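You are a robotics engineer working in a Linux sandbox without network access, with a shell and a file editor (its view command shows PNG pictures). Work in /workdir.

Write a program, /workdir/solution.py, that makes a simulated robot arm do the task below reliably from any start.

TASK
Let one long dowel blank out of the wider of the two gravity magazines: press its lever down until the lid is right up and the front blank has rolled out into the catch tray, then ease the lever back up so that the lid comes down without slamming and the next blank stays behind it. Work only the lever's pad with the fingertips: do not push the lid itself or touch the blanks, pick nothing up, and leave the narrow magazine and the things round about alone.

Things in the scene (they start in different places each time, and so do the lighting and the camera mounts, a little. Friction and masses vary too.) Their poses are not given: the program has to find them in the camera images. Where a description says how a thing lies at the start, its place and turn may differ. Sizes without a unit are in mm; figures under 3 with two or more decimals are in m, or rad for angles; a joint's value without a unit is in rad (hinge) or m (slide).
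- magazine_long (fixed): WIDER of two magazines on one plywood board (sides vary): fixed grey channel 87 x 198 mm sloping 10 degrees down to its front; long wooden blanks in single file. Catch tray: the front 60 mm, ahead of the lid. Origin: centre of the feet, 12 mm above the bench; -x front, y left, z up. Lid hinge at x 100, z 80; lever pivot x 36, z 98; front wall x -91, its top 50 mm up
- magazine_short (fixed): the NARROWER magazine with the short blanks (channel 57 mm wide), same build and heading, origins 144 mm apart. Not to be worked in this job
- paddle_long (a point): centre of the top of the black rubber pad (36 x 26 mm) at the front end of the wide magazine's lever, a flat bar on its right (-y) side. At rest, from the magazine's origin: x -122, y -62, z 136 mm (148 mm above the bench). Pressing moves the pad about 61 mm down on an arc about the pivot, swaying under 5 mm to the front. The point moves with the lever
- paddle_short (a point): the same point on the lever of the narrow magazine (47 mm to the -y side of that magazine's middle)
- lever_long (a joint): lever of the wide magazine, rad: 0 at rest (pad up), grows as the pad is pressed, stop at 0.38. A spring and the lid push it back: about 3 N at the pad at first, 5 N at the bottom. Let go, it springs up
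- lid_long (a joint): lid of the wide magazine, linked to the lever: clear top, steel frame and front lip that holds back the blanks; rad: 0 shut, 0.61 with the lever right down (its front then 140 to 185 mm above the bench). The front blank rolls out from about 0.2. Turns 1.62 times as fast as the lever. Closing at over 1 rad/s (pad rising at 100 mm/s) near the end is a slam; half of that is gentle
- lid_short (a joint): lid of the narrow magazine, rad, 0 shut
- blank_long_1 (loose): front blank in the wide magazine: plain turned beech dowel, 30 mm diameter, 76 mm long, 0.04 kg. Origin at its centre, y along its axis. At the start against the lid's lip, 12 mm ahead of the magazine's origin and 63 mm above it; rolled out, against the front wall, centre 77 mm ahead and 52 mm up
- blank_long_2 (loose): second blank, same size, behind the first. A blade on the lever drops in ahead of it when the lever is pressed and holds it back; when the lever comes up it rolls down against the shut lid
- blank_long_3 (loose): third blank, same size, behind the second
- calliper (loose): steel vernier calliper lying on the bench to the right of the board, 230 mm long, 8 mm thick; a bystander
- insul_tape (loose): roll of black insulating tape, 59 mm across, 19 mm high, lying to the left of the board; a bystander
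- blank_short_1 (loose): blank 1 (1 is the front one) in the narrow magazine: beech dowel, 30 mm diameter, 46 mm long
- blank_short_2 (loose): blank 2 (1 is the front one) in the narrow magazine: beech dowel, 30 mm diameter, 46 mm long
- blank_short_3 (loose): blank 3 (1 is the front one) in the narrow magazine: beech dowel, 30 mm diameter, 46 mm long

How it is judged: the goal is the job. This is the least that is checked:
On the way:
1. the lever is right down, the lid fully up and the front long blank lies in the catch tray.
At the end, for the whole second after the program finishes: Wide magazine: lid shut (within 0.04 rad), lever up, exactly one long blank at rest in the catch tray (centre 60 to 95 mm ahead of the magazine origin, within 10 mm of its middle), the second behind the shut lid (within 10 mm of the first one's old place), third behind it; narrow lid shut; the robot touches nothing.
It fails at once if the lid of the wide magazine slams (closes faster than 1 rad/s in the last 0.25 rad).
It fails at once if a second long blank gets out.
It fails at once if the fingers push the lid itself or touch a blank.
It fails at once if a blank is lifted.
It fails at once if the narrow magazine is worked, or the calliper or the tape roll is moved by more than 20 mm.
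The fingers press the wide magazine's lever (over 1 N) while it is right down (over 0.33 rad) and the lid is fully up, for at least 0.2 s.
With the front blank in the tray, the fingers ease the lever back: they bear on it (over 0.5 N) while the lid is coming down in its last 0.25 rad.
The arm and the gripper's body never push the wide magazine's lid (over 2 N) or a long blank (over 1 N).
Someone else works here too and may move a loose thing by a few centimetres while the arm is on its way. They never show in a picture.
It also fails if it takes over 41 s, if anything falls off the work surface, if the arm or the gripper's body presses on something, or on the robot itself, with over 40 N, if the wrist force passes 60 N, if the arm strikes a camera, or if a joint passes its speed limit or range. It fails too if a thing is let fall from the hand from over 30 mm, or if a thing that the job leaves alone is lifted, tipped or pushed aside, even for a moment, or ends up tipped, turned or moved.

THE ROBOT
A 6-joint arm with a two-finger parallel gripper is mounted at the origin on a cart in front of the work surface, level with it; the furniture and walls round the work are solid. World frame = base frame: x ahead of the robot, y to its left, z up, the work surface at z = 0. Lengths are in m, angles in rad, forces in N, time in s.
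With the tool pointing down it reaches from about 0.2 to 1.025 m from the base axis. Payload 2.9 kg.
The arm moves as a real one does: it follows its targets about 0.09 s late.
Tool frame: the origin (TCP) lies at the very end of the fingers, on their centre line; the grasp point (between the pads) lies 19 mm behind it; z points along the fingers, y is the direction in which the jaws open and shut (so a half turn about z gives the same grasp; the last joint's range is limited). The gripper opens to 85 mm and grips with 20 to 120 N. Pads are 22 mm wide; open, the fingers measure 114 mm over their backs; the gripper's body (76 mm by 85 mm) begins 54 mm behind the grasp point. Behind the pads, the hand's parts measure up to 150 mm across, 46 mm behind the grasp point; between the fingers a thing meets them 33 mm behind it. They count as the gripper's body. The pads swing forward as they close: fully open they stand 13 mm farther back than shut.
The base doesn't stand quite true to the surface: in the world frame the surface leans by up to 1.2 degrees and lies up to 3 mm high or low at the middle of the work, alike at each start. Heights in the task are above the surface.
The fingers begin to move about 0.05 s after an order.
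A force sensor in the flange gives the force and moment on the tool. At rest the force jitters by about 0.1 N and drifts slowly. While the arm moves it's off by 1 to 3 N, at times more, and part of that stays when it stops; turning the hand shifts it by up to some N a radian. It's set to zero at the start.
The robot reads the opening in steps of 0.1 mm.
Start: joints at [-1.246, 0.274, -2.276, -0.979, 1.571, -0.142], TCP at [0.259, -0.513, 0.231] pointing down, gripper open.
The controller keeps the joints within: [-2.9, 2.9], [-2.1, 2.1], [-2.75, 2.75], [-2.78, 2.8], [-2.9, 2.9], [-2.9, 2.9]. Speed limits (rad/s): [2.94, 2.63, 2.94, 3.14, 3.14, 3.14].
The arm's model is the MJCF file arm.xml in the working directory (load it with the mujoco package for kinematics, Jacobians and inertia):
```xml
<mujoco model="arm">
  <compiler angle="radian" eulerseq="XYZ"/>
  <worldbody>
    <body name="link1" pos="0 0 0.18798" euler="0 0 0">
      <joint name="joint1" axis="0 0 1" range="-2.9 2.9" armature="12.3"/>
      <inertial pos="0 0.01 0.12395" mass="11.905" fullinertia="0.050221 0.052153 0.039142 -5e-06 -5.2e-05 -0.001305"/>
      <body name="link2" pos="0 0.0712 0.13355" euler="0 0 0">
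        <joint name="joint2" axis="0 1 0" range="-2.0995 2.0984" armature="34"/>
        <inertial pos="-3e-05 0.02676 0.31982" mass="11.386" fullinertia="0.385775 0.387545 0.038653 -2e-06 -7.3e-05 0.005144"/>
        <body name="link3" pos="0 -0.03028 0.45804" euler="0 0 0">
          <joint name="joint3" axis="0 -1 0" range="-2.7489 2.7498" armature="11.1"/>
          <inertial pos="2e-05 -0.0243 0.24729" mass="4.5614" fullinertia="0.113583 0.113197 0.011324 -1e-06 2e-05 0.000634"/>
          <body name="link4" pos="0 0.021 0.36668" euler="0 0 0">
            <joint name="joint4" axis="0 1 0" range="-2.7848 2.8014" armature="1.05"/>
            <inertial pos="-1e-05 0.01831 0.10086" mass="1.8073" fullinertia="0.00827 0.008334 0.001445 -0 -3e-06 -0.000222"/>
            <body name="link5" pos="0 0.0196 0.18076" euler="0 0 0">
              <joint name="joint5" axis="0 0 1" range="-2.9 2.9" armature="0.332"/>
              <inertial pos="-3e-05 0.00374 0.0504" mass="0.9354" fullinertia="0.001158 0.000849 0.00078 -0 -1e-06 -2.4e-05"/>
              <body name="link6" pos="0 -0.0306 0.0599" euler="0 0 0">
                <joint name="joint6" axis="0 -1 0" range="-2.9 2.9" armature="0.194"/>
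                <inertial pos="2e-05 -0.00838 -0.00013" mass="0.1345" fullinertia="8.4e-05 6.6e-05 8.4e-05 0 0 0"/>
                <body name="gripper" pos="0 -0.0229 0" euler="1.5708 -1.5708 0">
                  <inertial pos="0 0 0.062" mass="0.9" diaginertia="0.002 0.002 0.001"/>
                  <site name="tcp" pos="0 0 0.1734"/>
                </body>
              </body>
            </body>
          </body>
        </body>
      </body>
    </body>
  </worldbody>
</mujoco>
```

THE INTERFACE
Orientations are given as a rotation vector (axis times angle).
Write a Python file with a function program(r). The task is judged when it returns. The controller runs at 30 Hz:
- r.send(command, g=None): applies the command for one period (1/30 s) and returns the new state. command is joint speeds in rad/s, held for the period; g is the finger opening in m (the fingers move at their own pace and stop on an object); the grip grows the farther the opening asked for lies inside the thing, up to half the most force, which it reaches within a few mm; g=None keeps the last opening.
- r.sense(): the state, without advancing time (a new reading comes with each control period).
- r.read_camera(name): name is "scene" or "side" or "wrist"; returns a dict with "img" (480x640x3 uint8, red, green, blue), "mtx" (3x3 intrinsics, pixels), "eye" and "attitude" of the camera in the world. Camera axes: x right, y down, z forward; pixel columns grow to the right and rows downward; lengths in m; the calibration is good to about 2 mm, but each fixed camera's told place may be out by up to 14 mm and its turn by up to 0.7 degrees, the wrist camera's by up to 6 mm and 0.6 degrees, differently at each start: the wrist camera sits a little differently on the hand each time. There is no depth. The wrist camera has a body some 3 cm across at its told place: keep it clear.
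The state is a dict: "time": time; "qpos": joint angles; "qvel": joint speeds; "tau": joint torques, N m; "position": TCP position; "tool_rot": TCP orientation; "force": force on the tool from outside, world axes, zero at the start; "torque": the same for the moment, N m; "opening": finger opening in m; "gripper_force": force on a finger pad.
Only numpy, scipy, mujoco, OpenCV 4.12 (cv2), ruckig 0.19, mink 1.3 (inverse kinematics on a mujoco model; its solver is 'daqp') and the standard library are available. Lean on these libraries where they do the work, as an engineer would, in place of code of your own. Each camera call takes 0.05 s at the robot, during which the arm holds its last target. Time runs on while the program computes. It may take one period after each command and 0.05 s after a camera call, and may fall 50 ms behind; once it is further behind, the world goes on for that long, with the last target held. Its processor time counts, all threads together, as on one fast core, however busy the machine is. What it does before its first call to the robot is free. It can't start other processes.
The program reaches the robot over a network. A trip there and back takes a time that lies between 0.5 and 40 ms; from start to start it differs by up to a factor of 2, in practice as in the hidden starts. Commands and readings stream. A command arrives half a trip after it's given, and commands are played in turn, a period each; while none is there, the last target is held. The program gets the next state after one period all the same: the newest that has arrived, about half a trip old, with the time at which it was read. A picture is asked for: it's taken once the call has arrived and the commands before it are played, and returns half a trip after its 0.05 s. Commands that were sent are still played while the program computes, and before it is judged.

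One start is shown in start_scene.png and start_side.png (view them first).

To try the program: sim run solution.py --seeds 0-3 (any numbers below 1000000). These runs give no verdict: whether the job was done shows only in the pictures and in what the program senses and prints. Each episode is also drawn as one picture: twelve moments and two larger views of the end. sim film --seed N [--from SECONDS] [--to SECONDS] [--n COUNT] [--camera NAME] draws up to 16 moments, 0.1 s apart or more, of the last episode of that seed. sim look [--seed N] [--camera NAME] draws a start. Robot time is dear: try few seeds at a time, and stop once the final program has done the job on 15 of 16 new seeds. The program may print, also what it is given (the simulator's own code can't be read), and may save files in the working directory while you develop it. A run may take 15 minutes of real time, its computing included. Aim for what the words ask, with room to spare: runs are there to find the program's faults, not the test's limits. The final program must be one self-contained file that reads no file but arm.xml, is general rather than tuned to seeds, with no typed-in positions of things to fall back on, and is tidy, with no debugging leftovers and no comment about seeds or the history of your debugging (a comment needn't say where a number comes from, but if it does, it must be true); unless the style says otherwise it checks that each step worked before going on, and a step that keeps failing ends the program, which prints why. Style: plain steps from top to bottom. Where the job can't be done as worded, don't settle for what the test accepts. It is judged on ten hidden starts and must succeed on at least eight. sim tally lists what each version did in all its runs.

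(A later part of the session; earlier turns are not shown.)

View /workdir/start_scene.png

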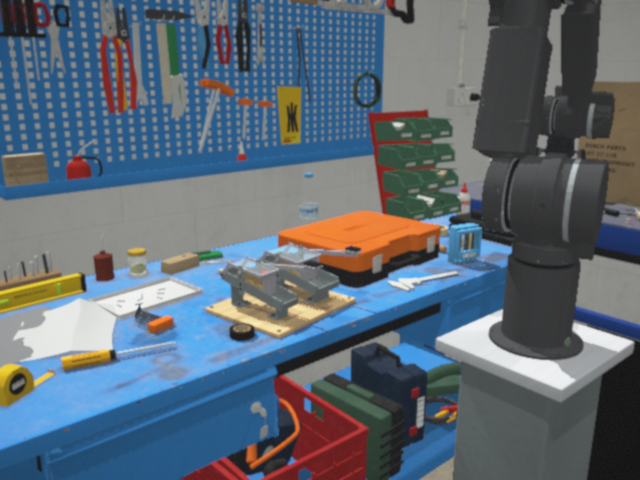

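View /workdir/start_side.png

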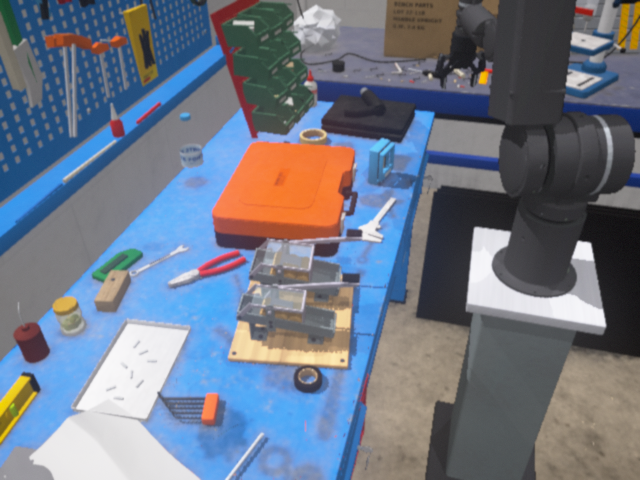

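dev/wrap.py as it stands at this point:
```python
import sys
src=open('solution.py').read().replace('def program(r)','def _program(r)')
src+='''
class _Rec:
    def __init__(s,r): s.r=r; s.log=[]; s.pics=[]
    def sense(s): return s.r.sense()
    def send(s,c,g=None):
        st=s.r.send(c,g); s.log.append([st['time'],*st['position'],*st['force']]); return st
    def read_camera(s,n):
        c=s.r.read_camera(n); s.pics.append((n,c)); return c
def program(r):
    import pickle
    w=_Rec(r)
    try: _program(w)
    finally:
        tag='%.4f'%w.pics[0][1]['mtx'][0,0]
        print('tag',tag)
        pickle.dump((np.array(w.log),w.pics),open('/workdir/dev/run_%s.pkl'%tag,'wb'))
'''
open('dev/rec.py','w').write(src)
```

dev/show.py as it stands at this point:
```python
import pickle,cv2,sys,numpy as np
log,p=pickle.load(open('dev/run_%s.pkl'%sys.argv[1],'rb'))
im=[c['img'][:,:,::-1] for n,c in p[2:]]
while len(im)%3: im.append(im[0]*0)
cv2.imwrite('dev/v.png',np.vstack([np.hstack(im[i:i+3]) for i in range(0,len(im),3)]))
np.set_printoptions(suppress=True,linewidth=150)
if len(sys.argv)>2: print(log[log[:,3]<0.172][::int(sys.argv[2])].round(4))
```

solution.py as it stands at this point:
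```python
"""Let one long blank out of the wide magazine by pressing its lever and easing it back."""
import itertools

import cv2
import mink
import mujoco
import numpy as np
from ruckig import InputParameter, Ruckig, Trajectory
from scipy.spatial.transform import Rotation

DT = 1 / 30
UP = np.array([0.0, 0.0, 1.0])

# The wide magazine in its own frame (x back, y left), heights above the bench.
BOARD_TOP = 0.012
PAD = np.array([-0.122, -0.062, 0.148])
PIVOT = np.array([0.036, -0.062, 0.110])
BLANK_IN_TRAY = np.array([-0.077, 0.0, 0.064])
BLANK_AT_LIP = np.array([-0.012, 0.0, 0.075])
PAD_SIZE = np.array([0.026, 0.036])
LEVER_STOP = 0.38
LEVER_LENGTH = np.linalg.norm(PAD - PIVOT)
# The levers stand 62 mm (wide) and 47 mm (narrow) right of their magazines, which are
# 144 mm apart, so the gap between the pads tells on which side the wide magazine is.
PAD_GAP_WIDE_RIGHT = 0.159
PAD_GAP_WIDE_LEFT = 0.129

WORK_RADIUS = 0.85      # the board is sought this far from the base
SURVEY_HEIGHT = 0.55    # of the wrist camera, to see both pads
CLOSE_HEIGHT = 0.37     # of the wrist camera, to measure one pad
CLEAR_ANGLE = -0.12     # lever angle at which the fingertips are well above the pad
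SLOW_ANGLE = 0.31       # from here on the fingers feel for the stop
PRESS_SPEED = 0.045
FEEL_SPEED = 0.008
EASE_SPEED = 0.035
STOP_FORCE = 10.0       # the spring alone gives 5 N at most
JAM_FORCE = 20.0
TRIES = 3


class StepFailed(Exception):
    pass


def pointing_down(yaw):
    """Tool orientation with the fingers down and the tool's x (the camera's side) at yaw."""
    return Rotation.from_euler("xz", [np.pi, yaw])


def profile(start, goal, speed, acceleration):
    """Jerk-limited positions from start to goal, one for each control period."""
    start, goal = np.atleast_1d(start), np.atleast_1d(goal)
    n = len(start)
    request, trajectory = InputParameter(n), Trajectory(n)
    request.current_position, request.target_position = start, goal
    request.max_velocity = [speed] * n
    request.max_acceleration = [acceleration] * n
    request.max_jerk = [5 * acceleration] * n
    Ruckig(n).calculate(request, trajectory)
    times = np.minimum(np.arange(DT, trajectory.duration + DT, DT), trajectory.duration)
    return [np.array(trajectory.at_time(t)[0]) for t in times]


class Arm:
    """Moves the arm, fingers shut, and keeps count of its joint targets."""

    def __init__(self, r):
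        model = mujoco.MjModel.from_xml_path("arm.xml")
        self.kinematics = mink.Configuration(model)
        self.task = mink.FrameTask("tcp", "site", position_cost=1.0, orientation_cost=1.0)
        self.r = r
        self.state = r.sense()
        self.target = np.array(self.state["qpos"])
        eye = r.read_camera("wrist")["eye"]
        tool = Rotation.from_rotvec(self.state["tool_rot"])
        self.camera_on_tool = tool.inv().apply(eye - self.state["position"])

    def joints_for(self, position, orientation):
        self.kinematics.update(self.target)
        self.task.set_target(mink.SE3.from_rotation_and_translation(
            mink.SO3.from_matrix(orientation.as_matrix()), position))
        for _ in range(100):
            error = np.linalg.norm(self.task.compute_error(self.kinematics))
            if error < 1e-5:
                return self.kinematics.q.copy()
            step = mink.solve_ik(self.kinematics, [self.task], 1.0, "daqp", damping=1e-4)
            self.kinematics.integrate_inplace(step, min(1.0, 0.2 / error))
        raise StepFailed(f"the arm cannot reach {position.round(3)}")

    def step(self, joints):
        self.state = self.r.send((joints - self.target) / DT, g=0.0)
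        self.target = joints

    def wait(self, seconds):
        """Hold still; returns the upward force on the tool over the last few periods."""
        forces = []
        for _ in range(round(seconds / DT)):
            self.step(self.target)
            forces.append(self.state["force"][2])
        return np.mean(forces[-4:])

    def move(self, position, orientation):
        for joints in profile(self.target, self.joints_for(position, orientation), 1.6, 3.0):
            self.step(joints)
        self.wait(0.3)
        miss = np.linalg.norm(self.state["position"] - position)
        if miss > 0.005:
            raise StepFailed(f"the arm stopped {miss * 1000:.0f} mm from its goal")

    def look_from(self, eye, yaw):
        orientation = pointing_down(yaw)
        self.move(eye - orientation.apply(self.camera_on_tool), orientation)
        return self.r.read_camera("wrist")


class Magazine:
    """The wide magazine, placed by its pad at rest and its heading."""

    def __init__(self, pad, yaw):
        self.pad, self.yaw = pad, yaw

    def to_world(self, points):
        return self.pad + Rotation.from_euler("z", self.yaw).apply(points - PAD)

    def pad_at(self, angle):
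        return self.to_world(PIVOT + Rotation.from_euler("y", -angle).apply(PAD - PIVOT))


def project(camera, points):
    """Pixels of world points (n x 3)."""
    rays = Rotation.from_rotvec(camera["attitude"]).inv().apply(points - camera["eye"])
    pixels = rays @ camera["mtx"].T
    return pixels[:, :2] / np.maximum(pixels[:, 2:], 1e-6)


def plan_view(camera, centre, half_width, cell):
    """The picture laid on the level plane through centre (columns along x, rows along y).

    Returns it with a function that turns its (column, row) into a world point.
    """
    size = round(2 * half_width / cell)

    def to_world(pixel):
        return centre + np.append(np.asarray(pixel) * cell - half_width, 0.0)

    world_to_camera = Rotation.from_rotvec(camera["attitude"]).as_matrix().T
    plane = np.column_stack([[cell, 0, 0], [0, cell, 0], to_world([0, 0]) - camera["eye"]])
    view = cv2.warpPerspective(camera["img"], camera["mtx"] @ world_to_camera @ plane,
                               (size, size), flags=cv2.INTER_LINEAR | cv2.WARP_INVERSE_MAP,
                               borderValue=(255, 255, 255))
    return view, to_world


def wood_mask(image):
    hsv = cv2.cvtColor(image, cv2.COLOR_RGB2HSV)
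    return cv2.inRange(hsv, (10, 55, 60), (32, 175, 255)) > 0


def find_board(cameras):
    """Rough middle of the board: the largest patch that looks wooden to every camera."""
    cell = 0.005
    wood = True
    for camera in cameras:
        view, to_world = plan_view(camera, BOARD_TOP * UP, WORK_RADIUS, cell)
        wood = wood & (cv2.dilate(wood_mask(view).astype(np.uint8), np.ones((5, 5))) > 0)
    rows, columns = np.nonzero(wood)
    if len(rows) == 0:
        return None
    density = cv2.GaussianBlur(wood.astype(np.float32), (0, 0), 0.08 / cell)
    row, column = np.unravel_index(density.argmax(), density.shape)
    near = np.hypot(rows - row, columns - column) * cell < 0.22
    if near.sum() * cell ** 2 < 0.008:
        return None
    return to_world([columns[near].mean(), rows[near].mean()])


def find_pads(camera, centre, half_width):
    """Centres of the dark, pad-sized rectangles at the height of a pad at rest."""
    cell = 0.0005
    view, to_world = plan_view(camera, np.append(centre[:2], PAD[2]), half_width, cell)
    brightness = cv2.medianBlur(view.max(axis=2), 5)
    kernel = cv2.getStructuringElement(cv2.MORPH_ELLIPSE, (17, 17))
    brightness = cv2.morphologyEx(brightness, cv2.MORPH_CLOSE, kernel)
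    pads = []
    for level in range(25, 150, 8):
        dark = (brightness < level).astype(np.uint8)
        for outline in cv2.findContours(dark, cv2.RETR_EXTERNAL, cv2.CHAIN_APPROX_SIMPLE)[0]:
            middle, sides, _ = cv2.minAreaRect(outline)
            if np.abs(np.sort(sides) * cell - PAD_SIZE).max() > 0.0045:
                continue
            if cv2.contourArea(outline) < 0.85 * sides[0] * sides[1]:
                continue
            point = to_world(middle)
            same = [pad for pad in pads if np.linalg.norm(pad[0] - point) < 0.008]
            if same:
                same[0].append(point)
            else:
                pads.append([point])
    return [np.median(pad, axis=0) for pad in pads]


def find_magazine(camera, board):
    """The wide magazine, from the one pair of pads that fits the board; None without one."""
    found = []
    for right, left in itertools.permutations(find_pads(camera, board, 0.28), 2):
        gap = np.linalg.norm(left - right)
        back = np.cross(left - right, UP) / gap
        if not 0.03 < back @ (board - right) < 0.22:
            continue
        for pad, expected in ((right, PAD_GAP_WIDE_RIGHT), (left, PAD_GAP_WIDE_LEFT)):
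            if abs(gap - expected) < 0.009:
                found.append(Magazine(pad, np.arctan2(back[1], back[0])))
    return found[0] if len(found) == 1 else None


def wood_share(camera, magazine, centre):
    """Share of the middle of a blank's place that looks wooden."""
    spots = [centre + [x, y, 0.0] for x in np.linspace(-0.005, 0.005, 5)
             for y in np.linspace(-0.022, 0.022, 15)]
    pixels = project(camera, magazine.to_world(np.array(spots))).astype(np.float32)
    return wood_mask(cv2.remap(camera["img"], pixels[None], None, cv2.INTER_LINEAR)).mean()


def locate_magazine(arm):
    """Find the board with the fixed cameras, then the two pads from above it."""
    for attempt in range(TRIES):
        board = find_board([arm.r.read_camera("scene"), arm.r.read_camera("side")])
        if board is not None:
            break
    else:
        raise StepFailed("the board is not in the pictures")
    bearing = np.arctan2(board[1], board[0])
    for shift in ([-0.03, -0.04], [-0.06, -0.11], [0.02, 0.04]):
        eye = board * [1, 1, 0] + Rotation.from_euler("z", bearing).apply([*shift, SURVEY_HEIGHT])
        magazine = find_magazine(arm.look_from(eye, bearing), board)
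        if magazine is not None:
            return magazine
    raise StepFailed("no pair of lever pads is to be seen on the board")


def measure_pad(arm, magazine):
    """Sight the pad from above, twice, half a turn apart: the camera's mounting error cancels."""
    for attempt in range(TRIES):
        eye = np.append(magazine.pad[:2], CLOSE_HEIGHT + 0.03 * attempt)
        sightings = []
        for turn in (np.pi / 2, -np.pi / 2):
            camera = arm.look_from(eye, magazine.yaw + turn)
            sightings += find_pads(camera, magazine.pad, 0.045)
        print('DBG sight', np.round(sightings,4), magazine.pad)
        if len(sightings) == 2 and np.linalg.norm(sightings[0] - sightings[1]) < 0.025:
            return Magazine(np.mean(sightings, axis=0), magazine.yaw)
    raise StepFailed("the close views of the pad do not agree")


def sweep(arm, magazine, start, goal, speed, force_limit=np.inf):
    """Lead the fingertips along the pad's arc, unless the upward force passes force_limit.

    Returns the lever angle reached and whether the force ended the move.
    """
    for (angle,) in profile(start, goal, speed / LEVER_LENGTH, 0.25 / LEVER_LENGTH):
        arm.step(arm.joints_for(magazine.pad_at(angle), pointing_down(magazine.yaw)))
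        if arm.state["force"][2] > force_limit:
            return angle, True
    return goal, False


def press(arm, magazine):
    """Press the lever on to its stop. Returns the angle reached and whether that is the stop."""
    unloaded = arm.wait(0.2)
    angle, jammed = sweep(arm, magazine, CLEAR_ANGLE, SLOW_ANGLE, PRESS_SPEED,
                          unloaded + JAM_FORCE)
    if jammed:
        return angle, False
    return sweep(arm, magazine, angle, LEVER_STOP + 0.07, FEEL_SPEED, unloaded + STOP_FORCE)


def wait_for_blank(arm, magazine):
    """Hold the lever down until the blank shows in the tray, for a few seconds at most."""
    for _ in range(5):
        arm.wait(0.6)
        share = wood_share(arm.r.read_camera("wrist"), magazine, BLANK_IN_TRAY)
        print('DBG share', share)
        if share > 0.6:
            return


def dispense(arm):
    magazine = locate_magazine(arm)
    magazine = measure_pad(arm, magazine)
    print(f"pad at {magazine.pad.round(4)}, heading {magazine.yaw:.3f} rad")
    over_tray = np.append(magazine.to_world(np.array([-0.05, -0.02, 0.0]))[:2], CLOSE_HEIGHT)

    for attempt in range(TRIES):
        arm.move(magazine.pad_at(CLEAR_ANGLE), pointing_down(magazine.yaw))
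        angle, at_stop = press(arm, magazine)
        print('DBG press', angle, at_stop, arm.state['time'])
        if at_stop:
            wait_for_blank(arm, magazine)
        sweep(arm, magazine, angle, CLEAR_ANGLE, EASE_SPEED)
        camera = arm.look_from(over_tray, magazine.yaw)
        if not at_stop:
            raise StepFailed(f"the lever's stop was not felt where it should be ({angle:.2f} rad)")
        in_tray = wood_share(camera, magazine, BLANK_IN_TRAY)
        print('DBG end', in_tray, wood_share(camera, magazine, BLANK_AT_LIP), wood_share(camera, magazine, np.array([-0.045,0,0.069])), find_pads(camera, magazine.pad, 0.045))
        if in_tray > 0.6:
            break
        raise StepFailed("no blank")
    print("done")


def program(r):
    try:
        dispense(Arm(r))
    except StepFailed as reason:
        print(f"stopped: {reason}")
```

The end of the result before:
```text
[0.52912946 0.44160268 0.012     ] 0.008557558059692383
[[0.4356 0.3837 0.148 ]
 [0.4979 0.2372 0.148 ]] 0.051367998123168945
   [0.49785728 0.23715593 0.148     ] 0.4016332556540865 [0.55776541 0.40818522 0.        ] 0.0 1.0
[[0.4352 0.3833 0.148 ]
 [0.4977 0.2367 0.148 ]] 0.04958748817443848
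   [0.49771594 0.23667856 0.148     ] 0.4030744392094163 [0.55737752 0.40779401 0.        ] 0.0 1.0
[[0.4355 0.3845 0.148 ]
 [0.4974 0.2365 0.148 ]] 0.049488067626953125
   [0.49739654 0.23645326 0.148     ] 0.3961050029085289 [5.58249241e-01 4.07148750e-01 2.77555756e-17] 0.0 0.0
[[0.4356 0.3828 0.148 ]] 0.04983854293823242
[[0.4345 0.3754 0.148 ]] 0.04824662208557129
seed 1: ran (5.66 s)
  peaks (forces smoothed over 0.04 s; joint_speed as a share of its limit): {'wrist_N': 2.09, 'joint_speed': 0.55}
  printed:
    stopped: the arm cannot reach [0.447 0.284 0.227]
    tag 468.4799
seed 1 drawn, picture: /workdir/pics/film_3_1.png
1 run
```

```bash
cd /workdir; python - <<'E'
s=open('solution.py').read()
s=s.replace('''    def joints_for(self, position, orientation):
        self.kinematics.update(self.target)
''','''    def joints_for(self, position, orientation):
        """Inverse kinematics, starting out facing the goal with the last joint in mid-range."""
        bearing = np.arctan2(position[1], position[0])
        self.kinematics.update(np.array([bearing, *self.target[1:5], 0.0]))
''')
open('solution.py','w').write(s)
E
cat > dev/ik.py <<'E'
import sys; sys.path.insert(0,'.')
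from solution import *
import time
class F:
    def sense(s): return dict(qpos=[-1.246, 0.274, -2.276, -0.979, 1.571, -0.142],tool_rot=[3.14,0,0],position=np.zeros(3))
    def read_camera(s,n): return dict(eye=np.zeros(3))
a=Arm(F())
for p,y in [([.5,.35,.4],.7),([.45,.28,.227],1.97),([.45,.28,.227],-1.17),([.4,.2,.09],0),([.35,.15,.09],-.3),([.35,.4,.227],-1.9)]:
    t=time.time(); a.target=a.joints_for(np.array(p),pointing_down(y)); print(a.target.round(2),time.time()-t)
E
python dev/ik.py; python dev/wrap.py; sim run dev/rec.py --seeds 1
```

```text
[ 0.48  0.07 -1.93 -0.43  1.57 -0.22] 0.0016438961029052734
[ 0.4   0.21 -2.4  -1.04  1.57 -1.57] 0.001528024673461914
[ 0.4   0.21 -2.4  -1.04  1.57  1.57] 0.0016109943389892578
[ 0.28  0.71 -2.71 -1.84  1.57  0.28] 0.0008504390716552734
seed 1: ran (18.64 s)
  peaks (forces smoothed over 0.04 s; joint_speed as a share of its limit): {'wrist_N': 17.44, 'joint_speed': 0.55}
  printed:
    DBG sight [[0.4974 0.2268 0.148 ]
     [0.5038 0.2363 0.148 ]] [0.49550908 0.23414364 0.148     ]
    pad at [0.5006 0.2315 0.148 ], heading 0.399 rad
    DBG press 0.3618546920228934 True 12.9417
    DBG share 1.0
    DBG end 1.0 1.0 0.0 [array([0.49583127, 0.23443695, 0.148     ])]
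    done
    tag 468.4799
seed 1 drawn, picture: /workdir/pics/film_4_1.png
1 run
Traceback (most recent call last):
  File "/workdir/dev/ik.py", line 9, in <module>
    t=time.time(); a.target=a.joints_for(np.array(p),pointing_down(y)); print(a.target.round(2),time.time()-t)
                            ~~~~~~~~~~~~^^^^^^^^^^^^^^^^^^^^^^^^^^^^^^
  File "/workdir/solution.py", line 90, in joints_for
    raise StepFailed(f"the arm cannot reach {position.round(3)}")
solution.StepFailed: the arm cannot reach [0.35 0.15 0.09]
```

```bash
cd /workdir; python dev/show.py 468.4799 3
```

View /workdir/dev/v.png

View /workdir/pics/film_4_1.png

```text
[[ 9.275   0.4986  0.2387  0.1718  1.1218  9.0118 -0.2575]
 [ 9.375   0.5018  0.2355  0.1683  1.0529  6.9982 -0.1301]
 [ 9.475   0.5042  0.2342  0.167   1.6954  7.9573 -0.0479]
 [ 9.575   0.5054  0.2342  0.1675  1.6196  8.6575  0.6137]
 [ 9.675   0.5057  0.2342  0.1677  1.7662  8.7947  0.1969]
 [ 9.775   0.5059  0.2341  0.1678  1.1221  8.6453  0.5604]
 [ 9.875   0.5062  0.234   0.1679  1.2653  8.7118  0.6569]
 [ 9.975   0.5061  0.2339  0.1673  1.1448  8.5207 -0.1699]
 [10.075   0.5063  0.2339  0.1668  1.5483  8.0926  0.1937]
 [10.175   0.5074  0.2341  0.1666  1.6339  8.4373  0.7215]
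 [10.275   0.5088  0.2344  0.165   1.9583  7.7498  0.5471]
 [10.375   0.5066  0.2336  0.1597  2.091   8.2961  0.5278]
 [10.475   0.5031  0.2324  0.1534  2.0734  8.3377 -0.1337]
 [10.575   0.5014  0.2318  0.1486  2.2015  9.0904  1.7115]
 [10.675   0.5006  0.2315  0.1445 -0.8716  7.9458  3.4293]
 [10.775   0.4997  0.2311  0.1402 -0.0173  9.2664  3.4308]
 [10.875   0.4989  0.2308  0.1357  0.8073  9.9328  3.4787]
 [10.975   0.4982  0.2306  0.1312  0.9494 10.2535  4.6223]
 [11.075   0.4977  0.2303  0.1267  0.1808 10.7865  4.3786]
 [11.175   0.4973  0.2302  0.1221  0.5223  9.2393  4.3827]
 [11.275   0.497   0.23    0.1176  0.3979  9.5245  3.9554]
 [11.375   0.4969  0.2299  0.1131  1.1139 10.4168  4.5387]
 [11.475   0.4969  0.2299  0.1086  0.2776  9.9776  3.9298]
 [11.575   0.4969  0.2299  0.1041  0.1718 11.2945  4.1824]
 [11.675   0.4969  0.2299  0.1001  2.3548 10.089   4.129 ]
 [11.775   0.4966  0.2298  0.0977  3.2528  9.9943  3.9886]
 [11.875   0.4967  0.2298  0.0975  2.1066  9.1883  4.3229]
 [11.975   0.4968  0.2299  0.0976  0.6373  8.5348  4.1579]
 [12.075   0.4971  0.23    0.0979 -3.4242  7.0971  3.981 ]
 [12.175   0.4971  0.23    0.0973 -3.5628  7.3875  4.0254]
 [12.275   0.4971  0.23    0.0962 -1.113   8.5964  4.3098]
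 [12.375   0.497   0.2299  0.0952  0.6553  9.1718  4.5045]
 [12.475   0.497   0.2299  0.0942  2.1339 10.2499  5.3662]
 [12.575   0.4969  0.2299  0.0934  2.9557 10.5338  5.8114]
 [12.675   0.4968  0.2299  0.0924  3.3521 10.2671  5.9212]
 [12.775   0.4967  0.2298  0.0915  3.0241  9.7144  5.3736]
 [12.875   0.4967  0.2298  0.0907  3.5905 10.1276  8.7149]
 [12.975   0.4969  0.2299  0.0902  2.7147  9.4881 13.6112]
 [13.075   0.4969  0.2299  0.0898  2.0362 10.1867 17.2891]
 [13.175   0.497   0.2299  0.0898  1.9323  9.5429 16.8604]
 [13.275   0.497   0.2299  0.0898  1.6002  9.4223 16.9992]
 [13.375   0.497   0.2299  0.0898  1.8991  9.844  17.1918]
 [13.475   0.497   0.2299  0.0898  1.6951  9.5927 17.1701]
 [13.625   0.497   0.2299  0.0898  2.4293  9.7663 17.248 ]
 [13.725   0.497   0.2299  0.0898  1.8935  9.7618 17.0305]
 [13.825   0.497   0.2299  0.0898  1.7631  9.7777 16.8768]
 [13.925   0.4968  0.2299  0.0898  5.7722 11.4928 16.9443]
 [14.025   0.4959  0.2296  0.0909  3.901   8.1323  4.0502]
 [14.125   0.4958  0.2295  0.0943  0.5439  6.7039  4.0739]
 [14.225   0.4957  0.2295  0.0985 -3.2633  4.0039  4.0906]
 [14.325   0.4961  0.2297  0.1038 -5.0365  5.2243  3.8432]
 [14.425   0.4962  0.2297  0.1079 -3.0562  5.3056  3.2488]
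 [14.525   0.496   0.2296  0.1112  0.3176  6.9018  3.2556]
 [14.625   0.4956  0.2295  0.1148  4.1482  8.3674  3.3365]
 [14.725   0.4957  0.2295  0.1191  2.8618  7.5245  3.4412]
 [14.825   0.4963  0.2297  0.1233 -1.9276  4.9632  3.9449]
 [14.925   0.4969  0.2299  0.1271 -2.8543  5.5269  3.9506]
 [15.025   0.4973  0.23    0.1306 -2.8337  4.3575  3.6197]
 [15.125   0.4978  0.2301  0.134  -3.1019  4.9727  4.1632]
 [15.225   0.4983  0.2303  0.1375 -2.713   5.8267  2.9896]
 [15.325   0.4991  0.2305  0.1411 -2.6985  6.2204  3.0115]
 [15.425   0.5002  0.2308  0.1448 -1.8705  6.7544  4.1987]
 [15.525   0.5011  0.2311  0.1484 -1.8116  8.3821  2.6788]
 [15.625   0.5021  0.2314  0.1518  1.0553  8.075  -0.7058]
 [15.725   0.503   0.2317  0.1552  1.2483  8.2163 -0.4881]
 [15.825   0.5039  0.2319  0.1585  1.3124  8.8415 -0.8256]
 [15.925   0.505   0.2322  0.1619  1.2007  8.8284 -0.4333]
 [16.025   0.5061  0.2326  0.1651  0.9184  8.2848  0.3397]
 [16.125   0.5071  0.2329  0.1674  1.4141  7.8183 -0.0384]
 [16.225   0.5069  0.2333  0.1677  0.8895  8.2444 -0.0379]
 [16.325   0.5064  0.2339  0.1675  1.6711  8.2597  0.0706]
 [16.425   0.5066  0.236   0.1695  1.8555  7.5147 -0.9108]]
```

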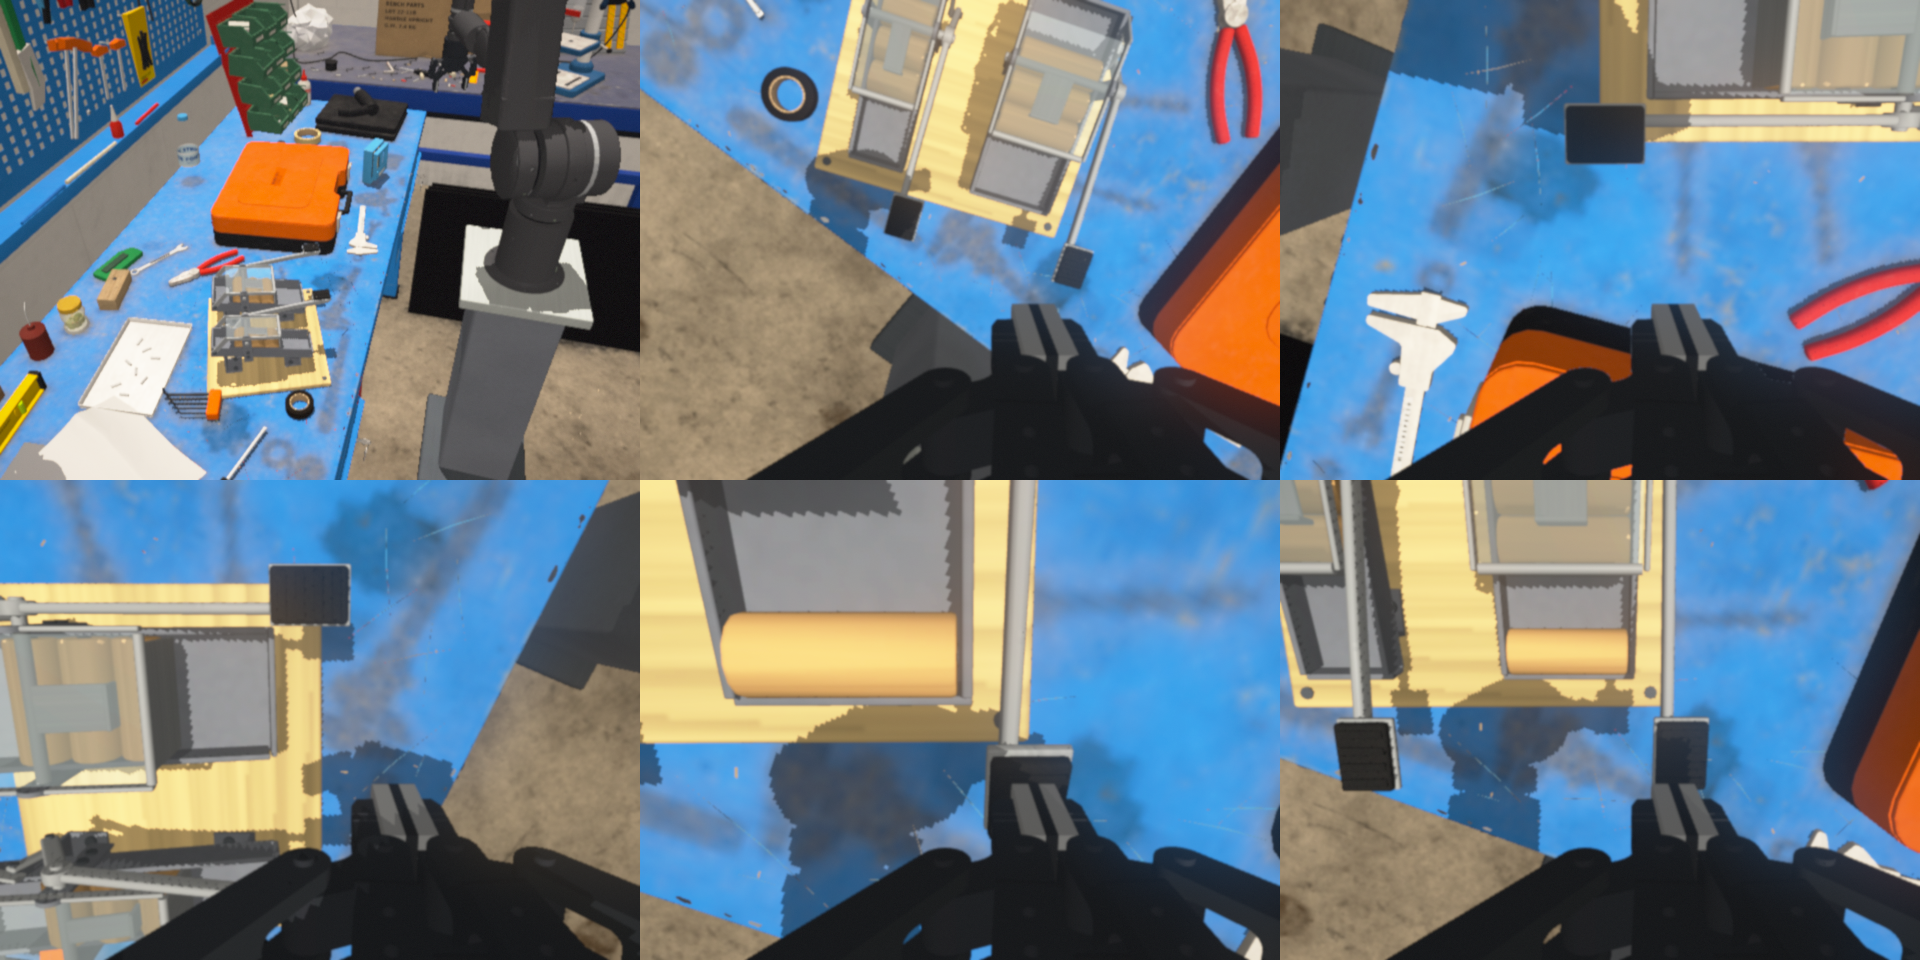

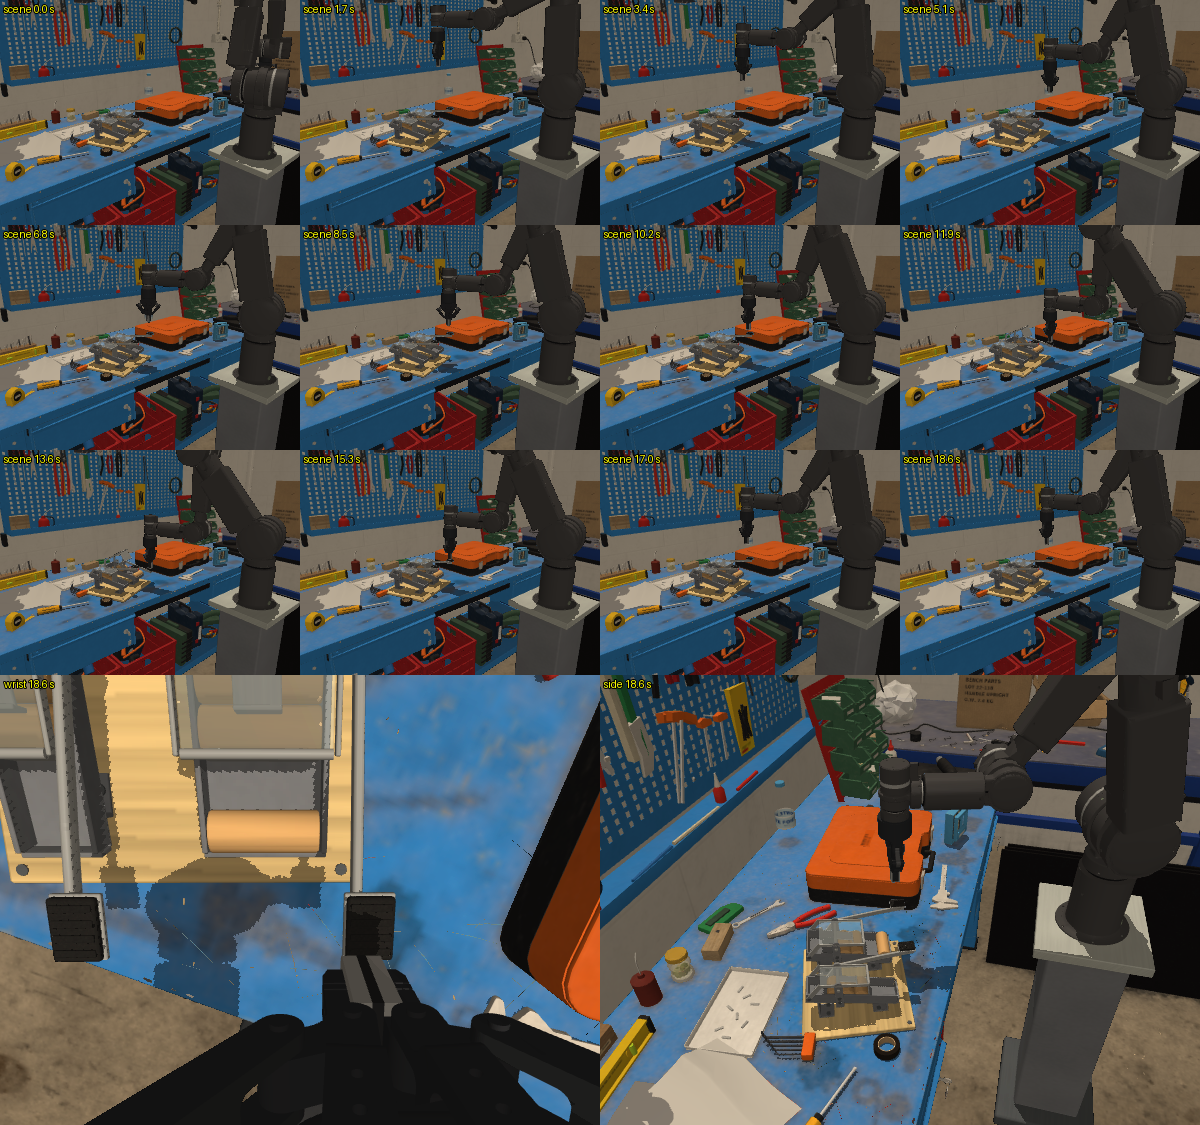

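```bash
cd /workdir; for s in $(seq 10 33); do sim look --seed $s --camera side; done | awk '{print $2}' > dev/l.txt; python - <<'E'
import cv2,numpy as np
im=[cv2.imread(f.strip())[190:430,160:480] for f in open('dev/l.txt')]
cv2.imwrite('dev/v.png',np.vstack([np.hstack(im[i:i+6]) for i in range(0,len(im),6)]))
E
cat >> dev/ik.py <<'E'
E
python - <<'E'
import sys; sys.path.insert(0,'.')
exec(open('dev/ik.py').read().split('for p,y')[0])
for rad in (.55,.5,.47,.45,.44,.43,.42):
    try: a.target=a.joints_for(np.array([rad,0,.08]),pointing_down(0)); print(rad,a.target.round(3))
    except Exception as e: print(rad,e)
E
```

View /workdir/dev/v.png

```text
0.55 [-0.149  0.695 -2.419 -1.543  1.571 -0.149]
0.5 [-0.164  0.703 -2.557 -1.69   1.571 -0.164]
0.47 [-0.174  0.725 -2.641 -1.795  1.571 -0.174]
0.45 [-0.182  0.75  -2.697 -1.877  1.571 -0.182]
0.44 [-0.186  0.768 -2.726 -1.923  1.571 -0.186]
0.43 the arm cannot reach [0.43 0.   0.08]
0.42 the arm cannot reach [0.42 0.   0.08]
```

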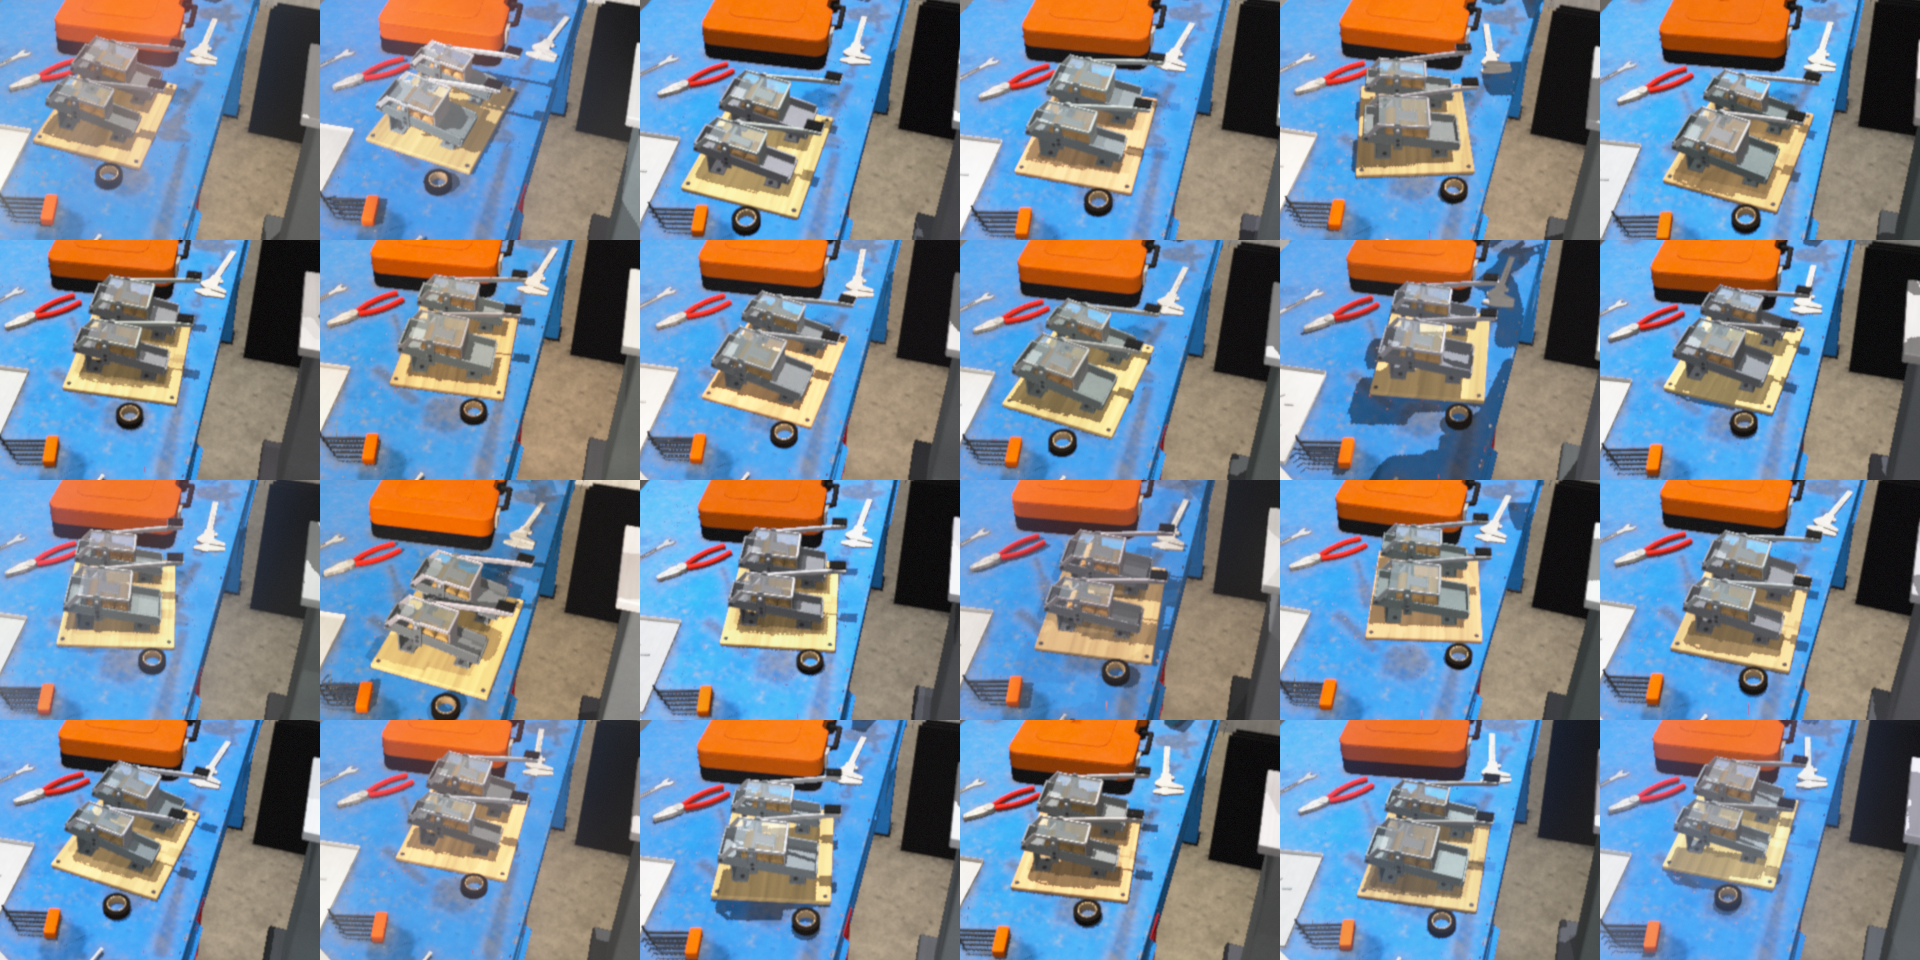

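```bash
cd /workdir; for s in $(seq 10 33); do sim look --seed $s --camera scene; done | awk '{print $2}' > dev/l2.txt; cat > dev/t2.py <<'E'
import sys; sys.path.insert(0,'.')
from solution import *
import pickle
o=pickle.load(open('dev/p0.pkl','rb')); ims=[]
for a,b in zip(open('dev/l.txt'),open('dev/l2.txt')):
    cs=[dict(o[n],img=cv2.imread(f.strip())[:,:,::-1].copy()) for n,f in(('side',a),('scene',b))]
    p=find_board(cs); 
    v,_=plan_view(cs[0],BOARD_TOP*UP,WORK_RADIUS,.005); v2,_=plan_view(cs[1],BOARD_TOP*UP,WORK_RADIUS,.005)
    m,m2=wood_mask(v),wood_mask(v2); v[m]=(255,0,255); v[m2]=(0,255,0); v[m&m2]=(255,0,0)
    print(p, (m&m2).sum()*25e-6)
    if p is not None: cv2.circle(v,tuple(((p[:2]+WORK_RADIUS)/.005).astype(int).tolist()),3,(0,0,0),-1)
    ims.append(cv2.resize(v[180:,180:,::-1],None,fx=2,fy=2))
cv2.imwrite('dev/v.png',np.vstack([np.hstack(ims[i:i+6]) for i in range(0,len(ims),6)]))
E
python dev/t2.py
```

View /workdir/dev/v.png

```text
[0.56170224 0.34001916 0.012     ] 0.024550000000000002
[0.5100732  0.34226607 0.012     ] 0.0224
[0.50070687 0.46833333 0.012     ] 0.017475
[0.51855588 0.40748911 0.012     ] 0.017225
[0.45138787 0.37089847 0.012     ] 0.015775
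[0.4742151  0.41527388 0.012     ] 0.0159
[0.49643887 0.34504075 0.012     ] 0.01835
[0.47959218 0.29757821 0.012     ] 0.025900000000000003
[0.44769706 0.38394587 0.012     ] 0.012150000000000001
[0.48245968 0.41593145 0.012     ] 0.01435
[0.46674337 0.32732059 0.012     ] 0.0152
[0.48740895 0.34365815 0.012     ] 0.0205
[0.506494   0.35582123 0.012     ] 0.023375
[0.48344044 0.44011233 0.012     ] 0.028675000000000003
[0.45291111 0.35697778 0.012     ] 0.016800000000000002
[0.42751133 0.38602913 0.012     ] 0.016
[0.46404659 0.34040502 0.012     ] 0.014650000000000002
[0.47340167 0.39383408 0.012     ] 0.0198
[0.48970847 0.35975254 0.012     ] 0.01645
[0.46372881 0.31803159 0.012     ] 0.0158
[0.4939452 0.3928491 0.012    ] 0.017
[0.52642373 0.36164407 0.012     ] 0.021750000000000002
[0.41949128 0.39628876 0.012     ] 0.010675
[0.49184279 0.33665362 0.012     ] 0.0187
```

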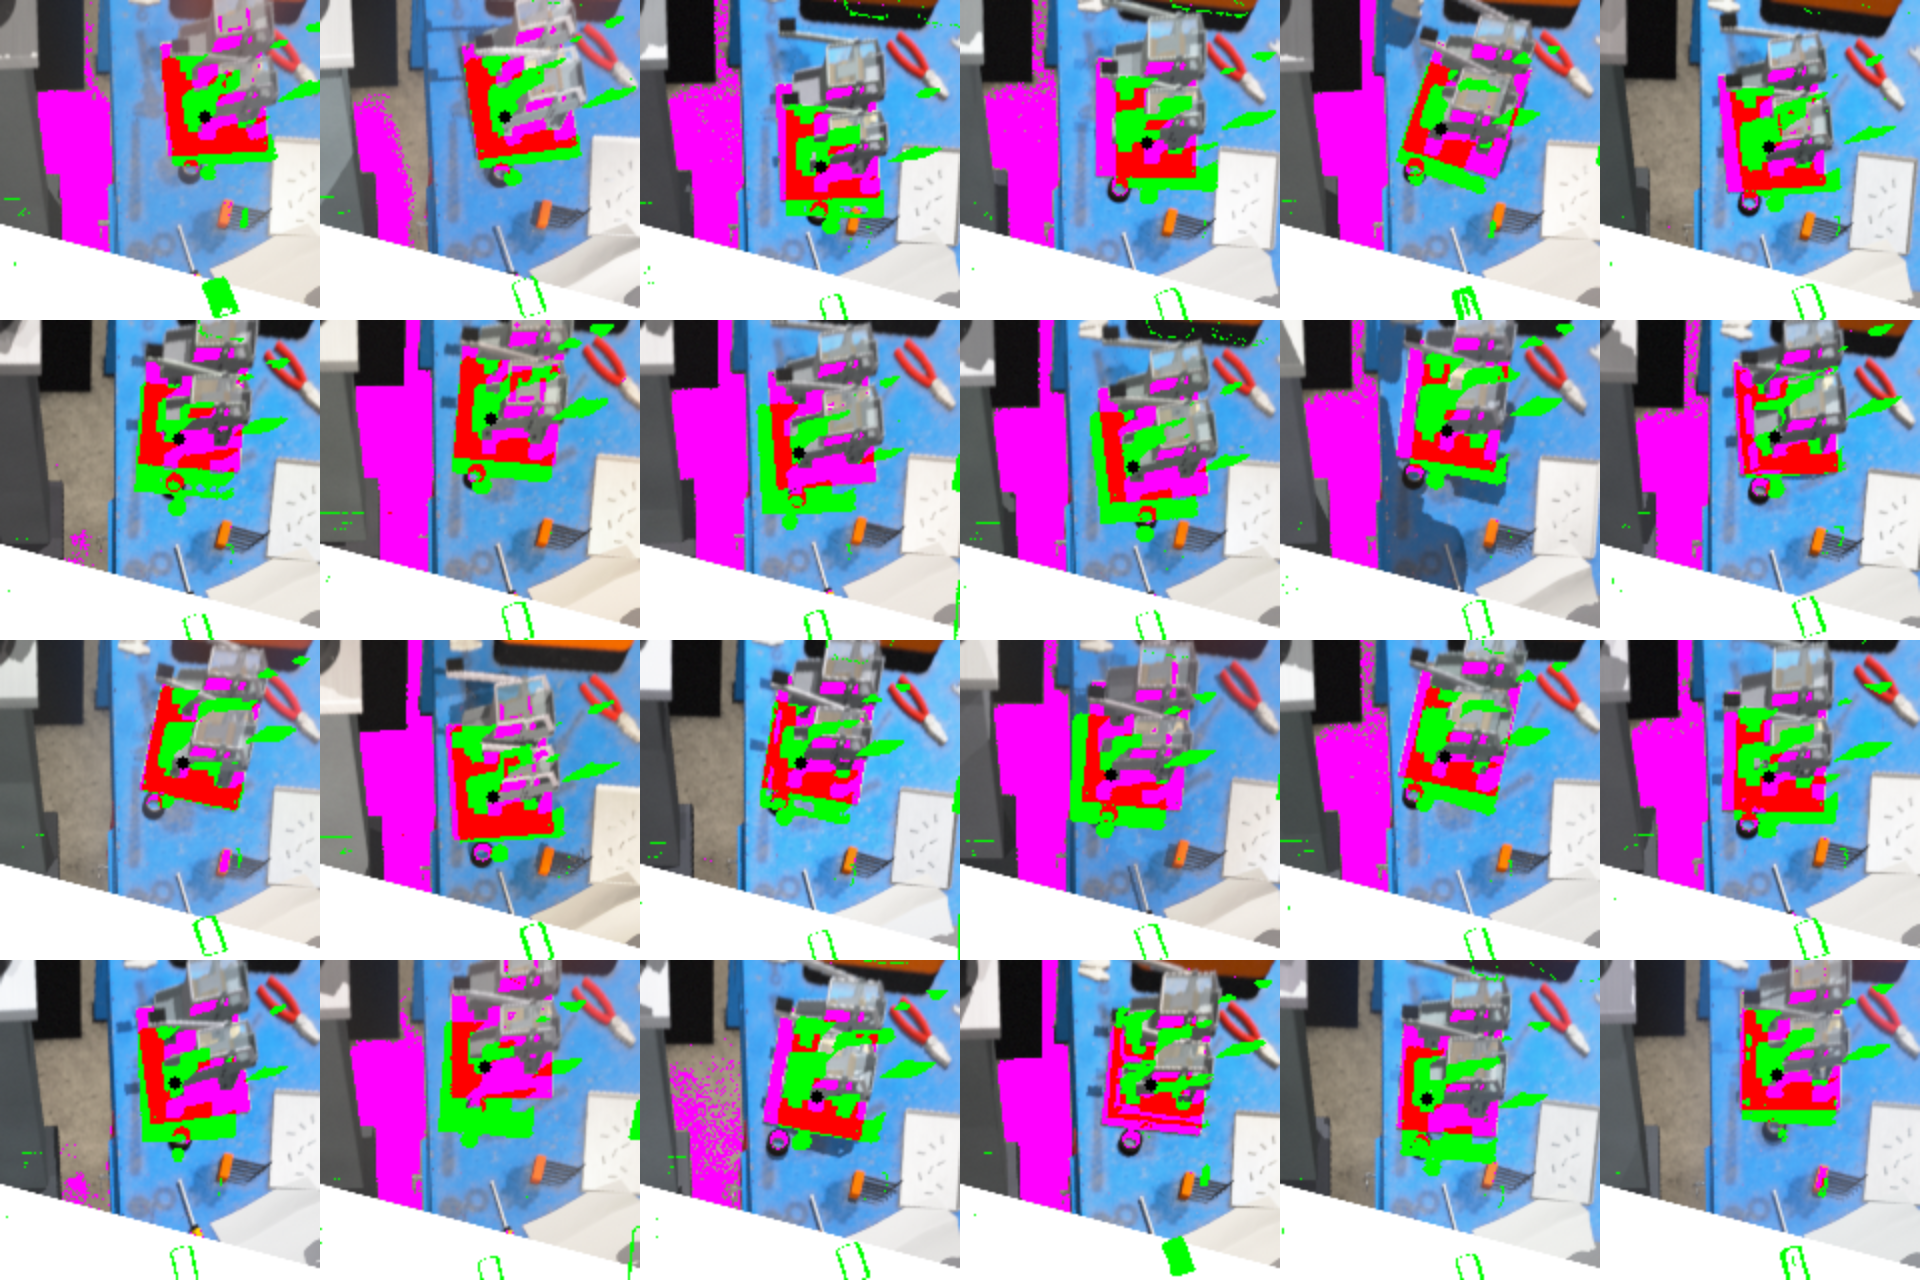

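```bash
cd /workdir; python - <<'E'
import sys; sys.path.insert(0,'.')
exec(open('dev/ik.py').read().split('for p,y')[0])
for z,lean in ((.075,0),(.075,.1),(.075,.15),(.075,.2),(.075,.25),(.227,0),(.26,0),(.3,0)):
  for rad in np.arange(.5,.2,-.005):
    try: a.target=a.joints_for(np.array([rad*np.cos(.5),rad*np.sin(.5),z]),Rotation.from_euler('xyz',[np.pi,lean,-.2])); q=a.target
    except Exception as e: print(z,lean,round(rad,3),q.round(2)); break
print(Rotation.from_euler('xyz',[np.pi,.2,0]).apply([0,0,-1]))
E
```

```text
0.075 0 0.43 [ 0.31  0.8  -2.74 -1.97  1.57  0.51]
0.075 0.1 0.41 [ 0.28  0.7  -2.75 -1.79  1.62  0.47]
0.075 0.15 0.4 [ 0.26  0.65 -2.75 -1.69  1.64  0.45]
0.075 0.2 0.39 [ 0.24  0.6  -2.74 -1.59  1.66  0.43]
0.075 0.25 0.375 [ 0.22  0.55 -2.75 -1.5   1.67  0.41]
0.227 0 0.375 [ 0.28 -0.09 -2.74 -1.08  1.57  0.48]
0.26 0 0.33 [ 0.25 -0.4  -2.74 -0.78  1.57  0.45]
[1.98669331e-01 1.22464680e-16 9.80066578e-01]
```

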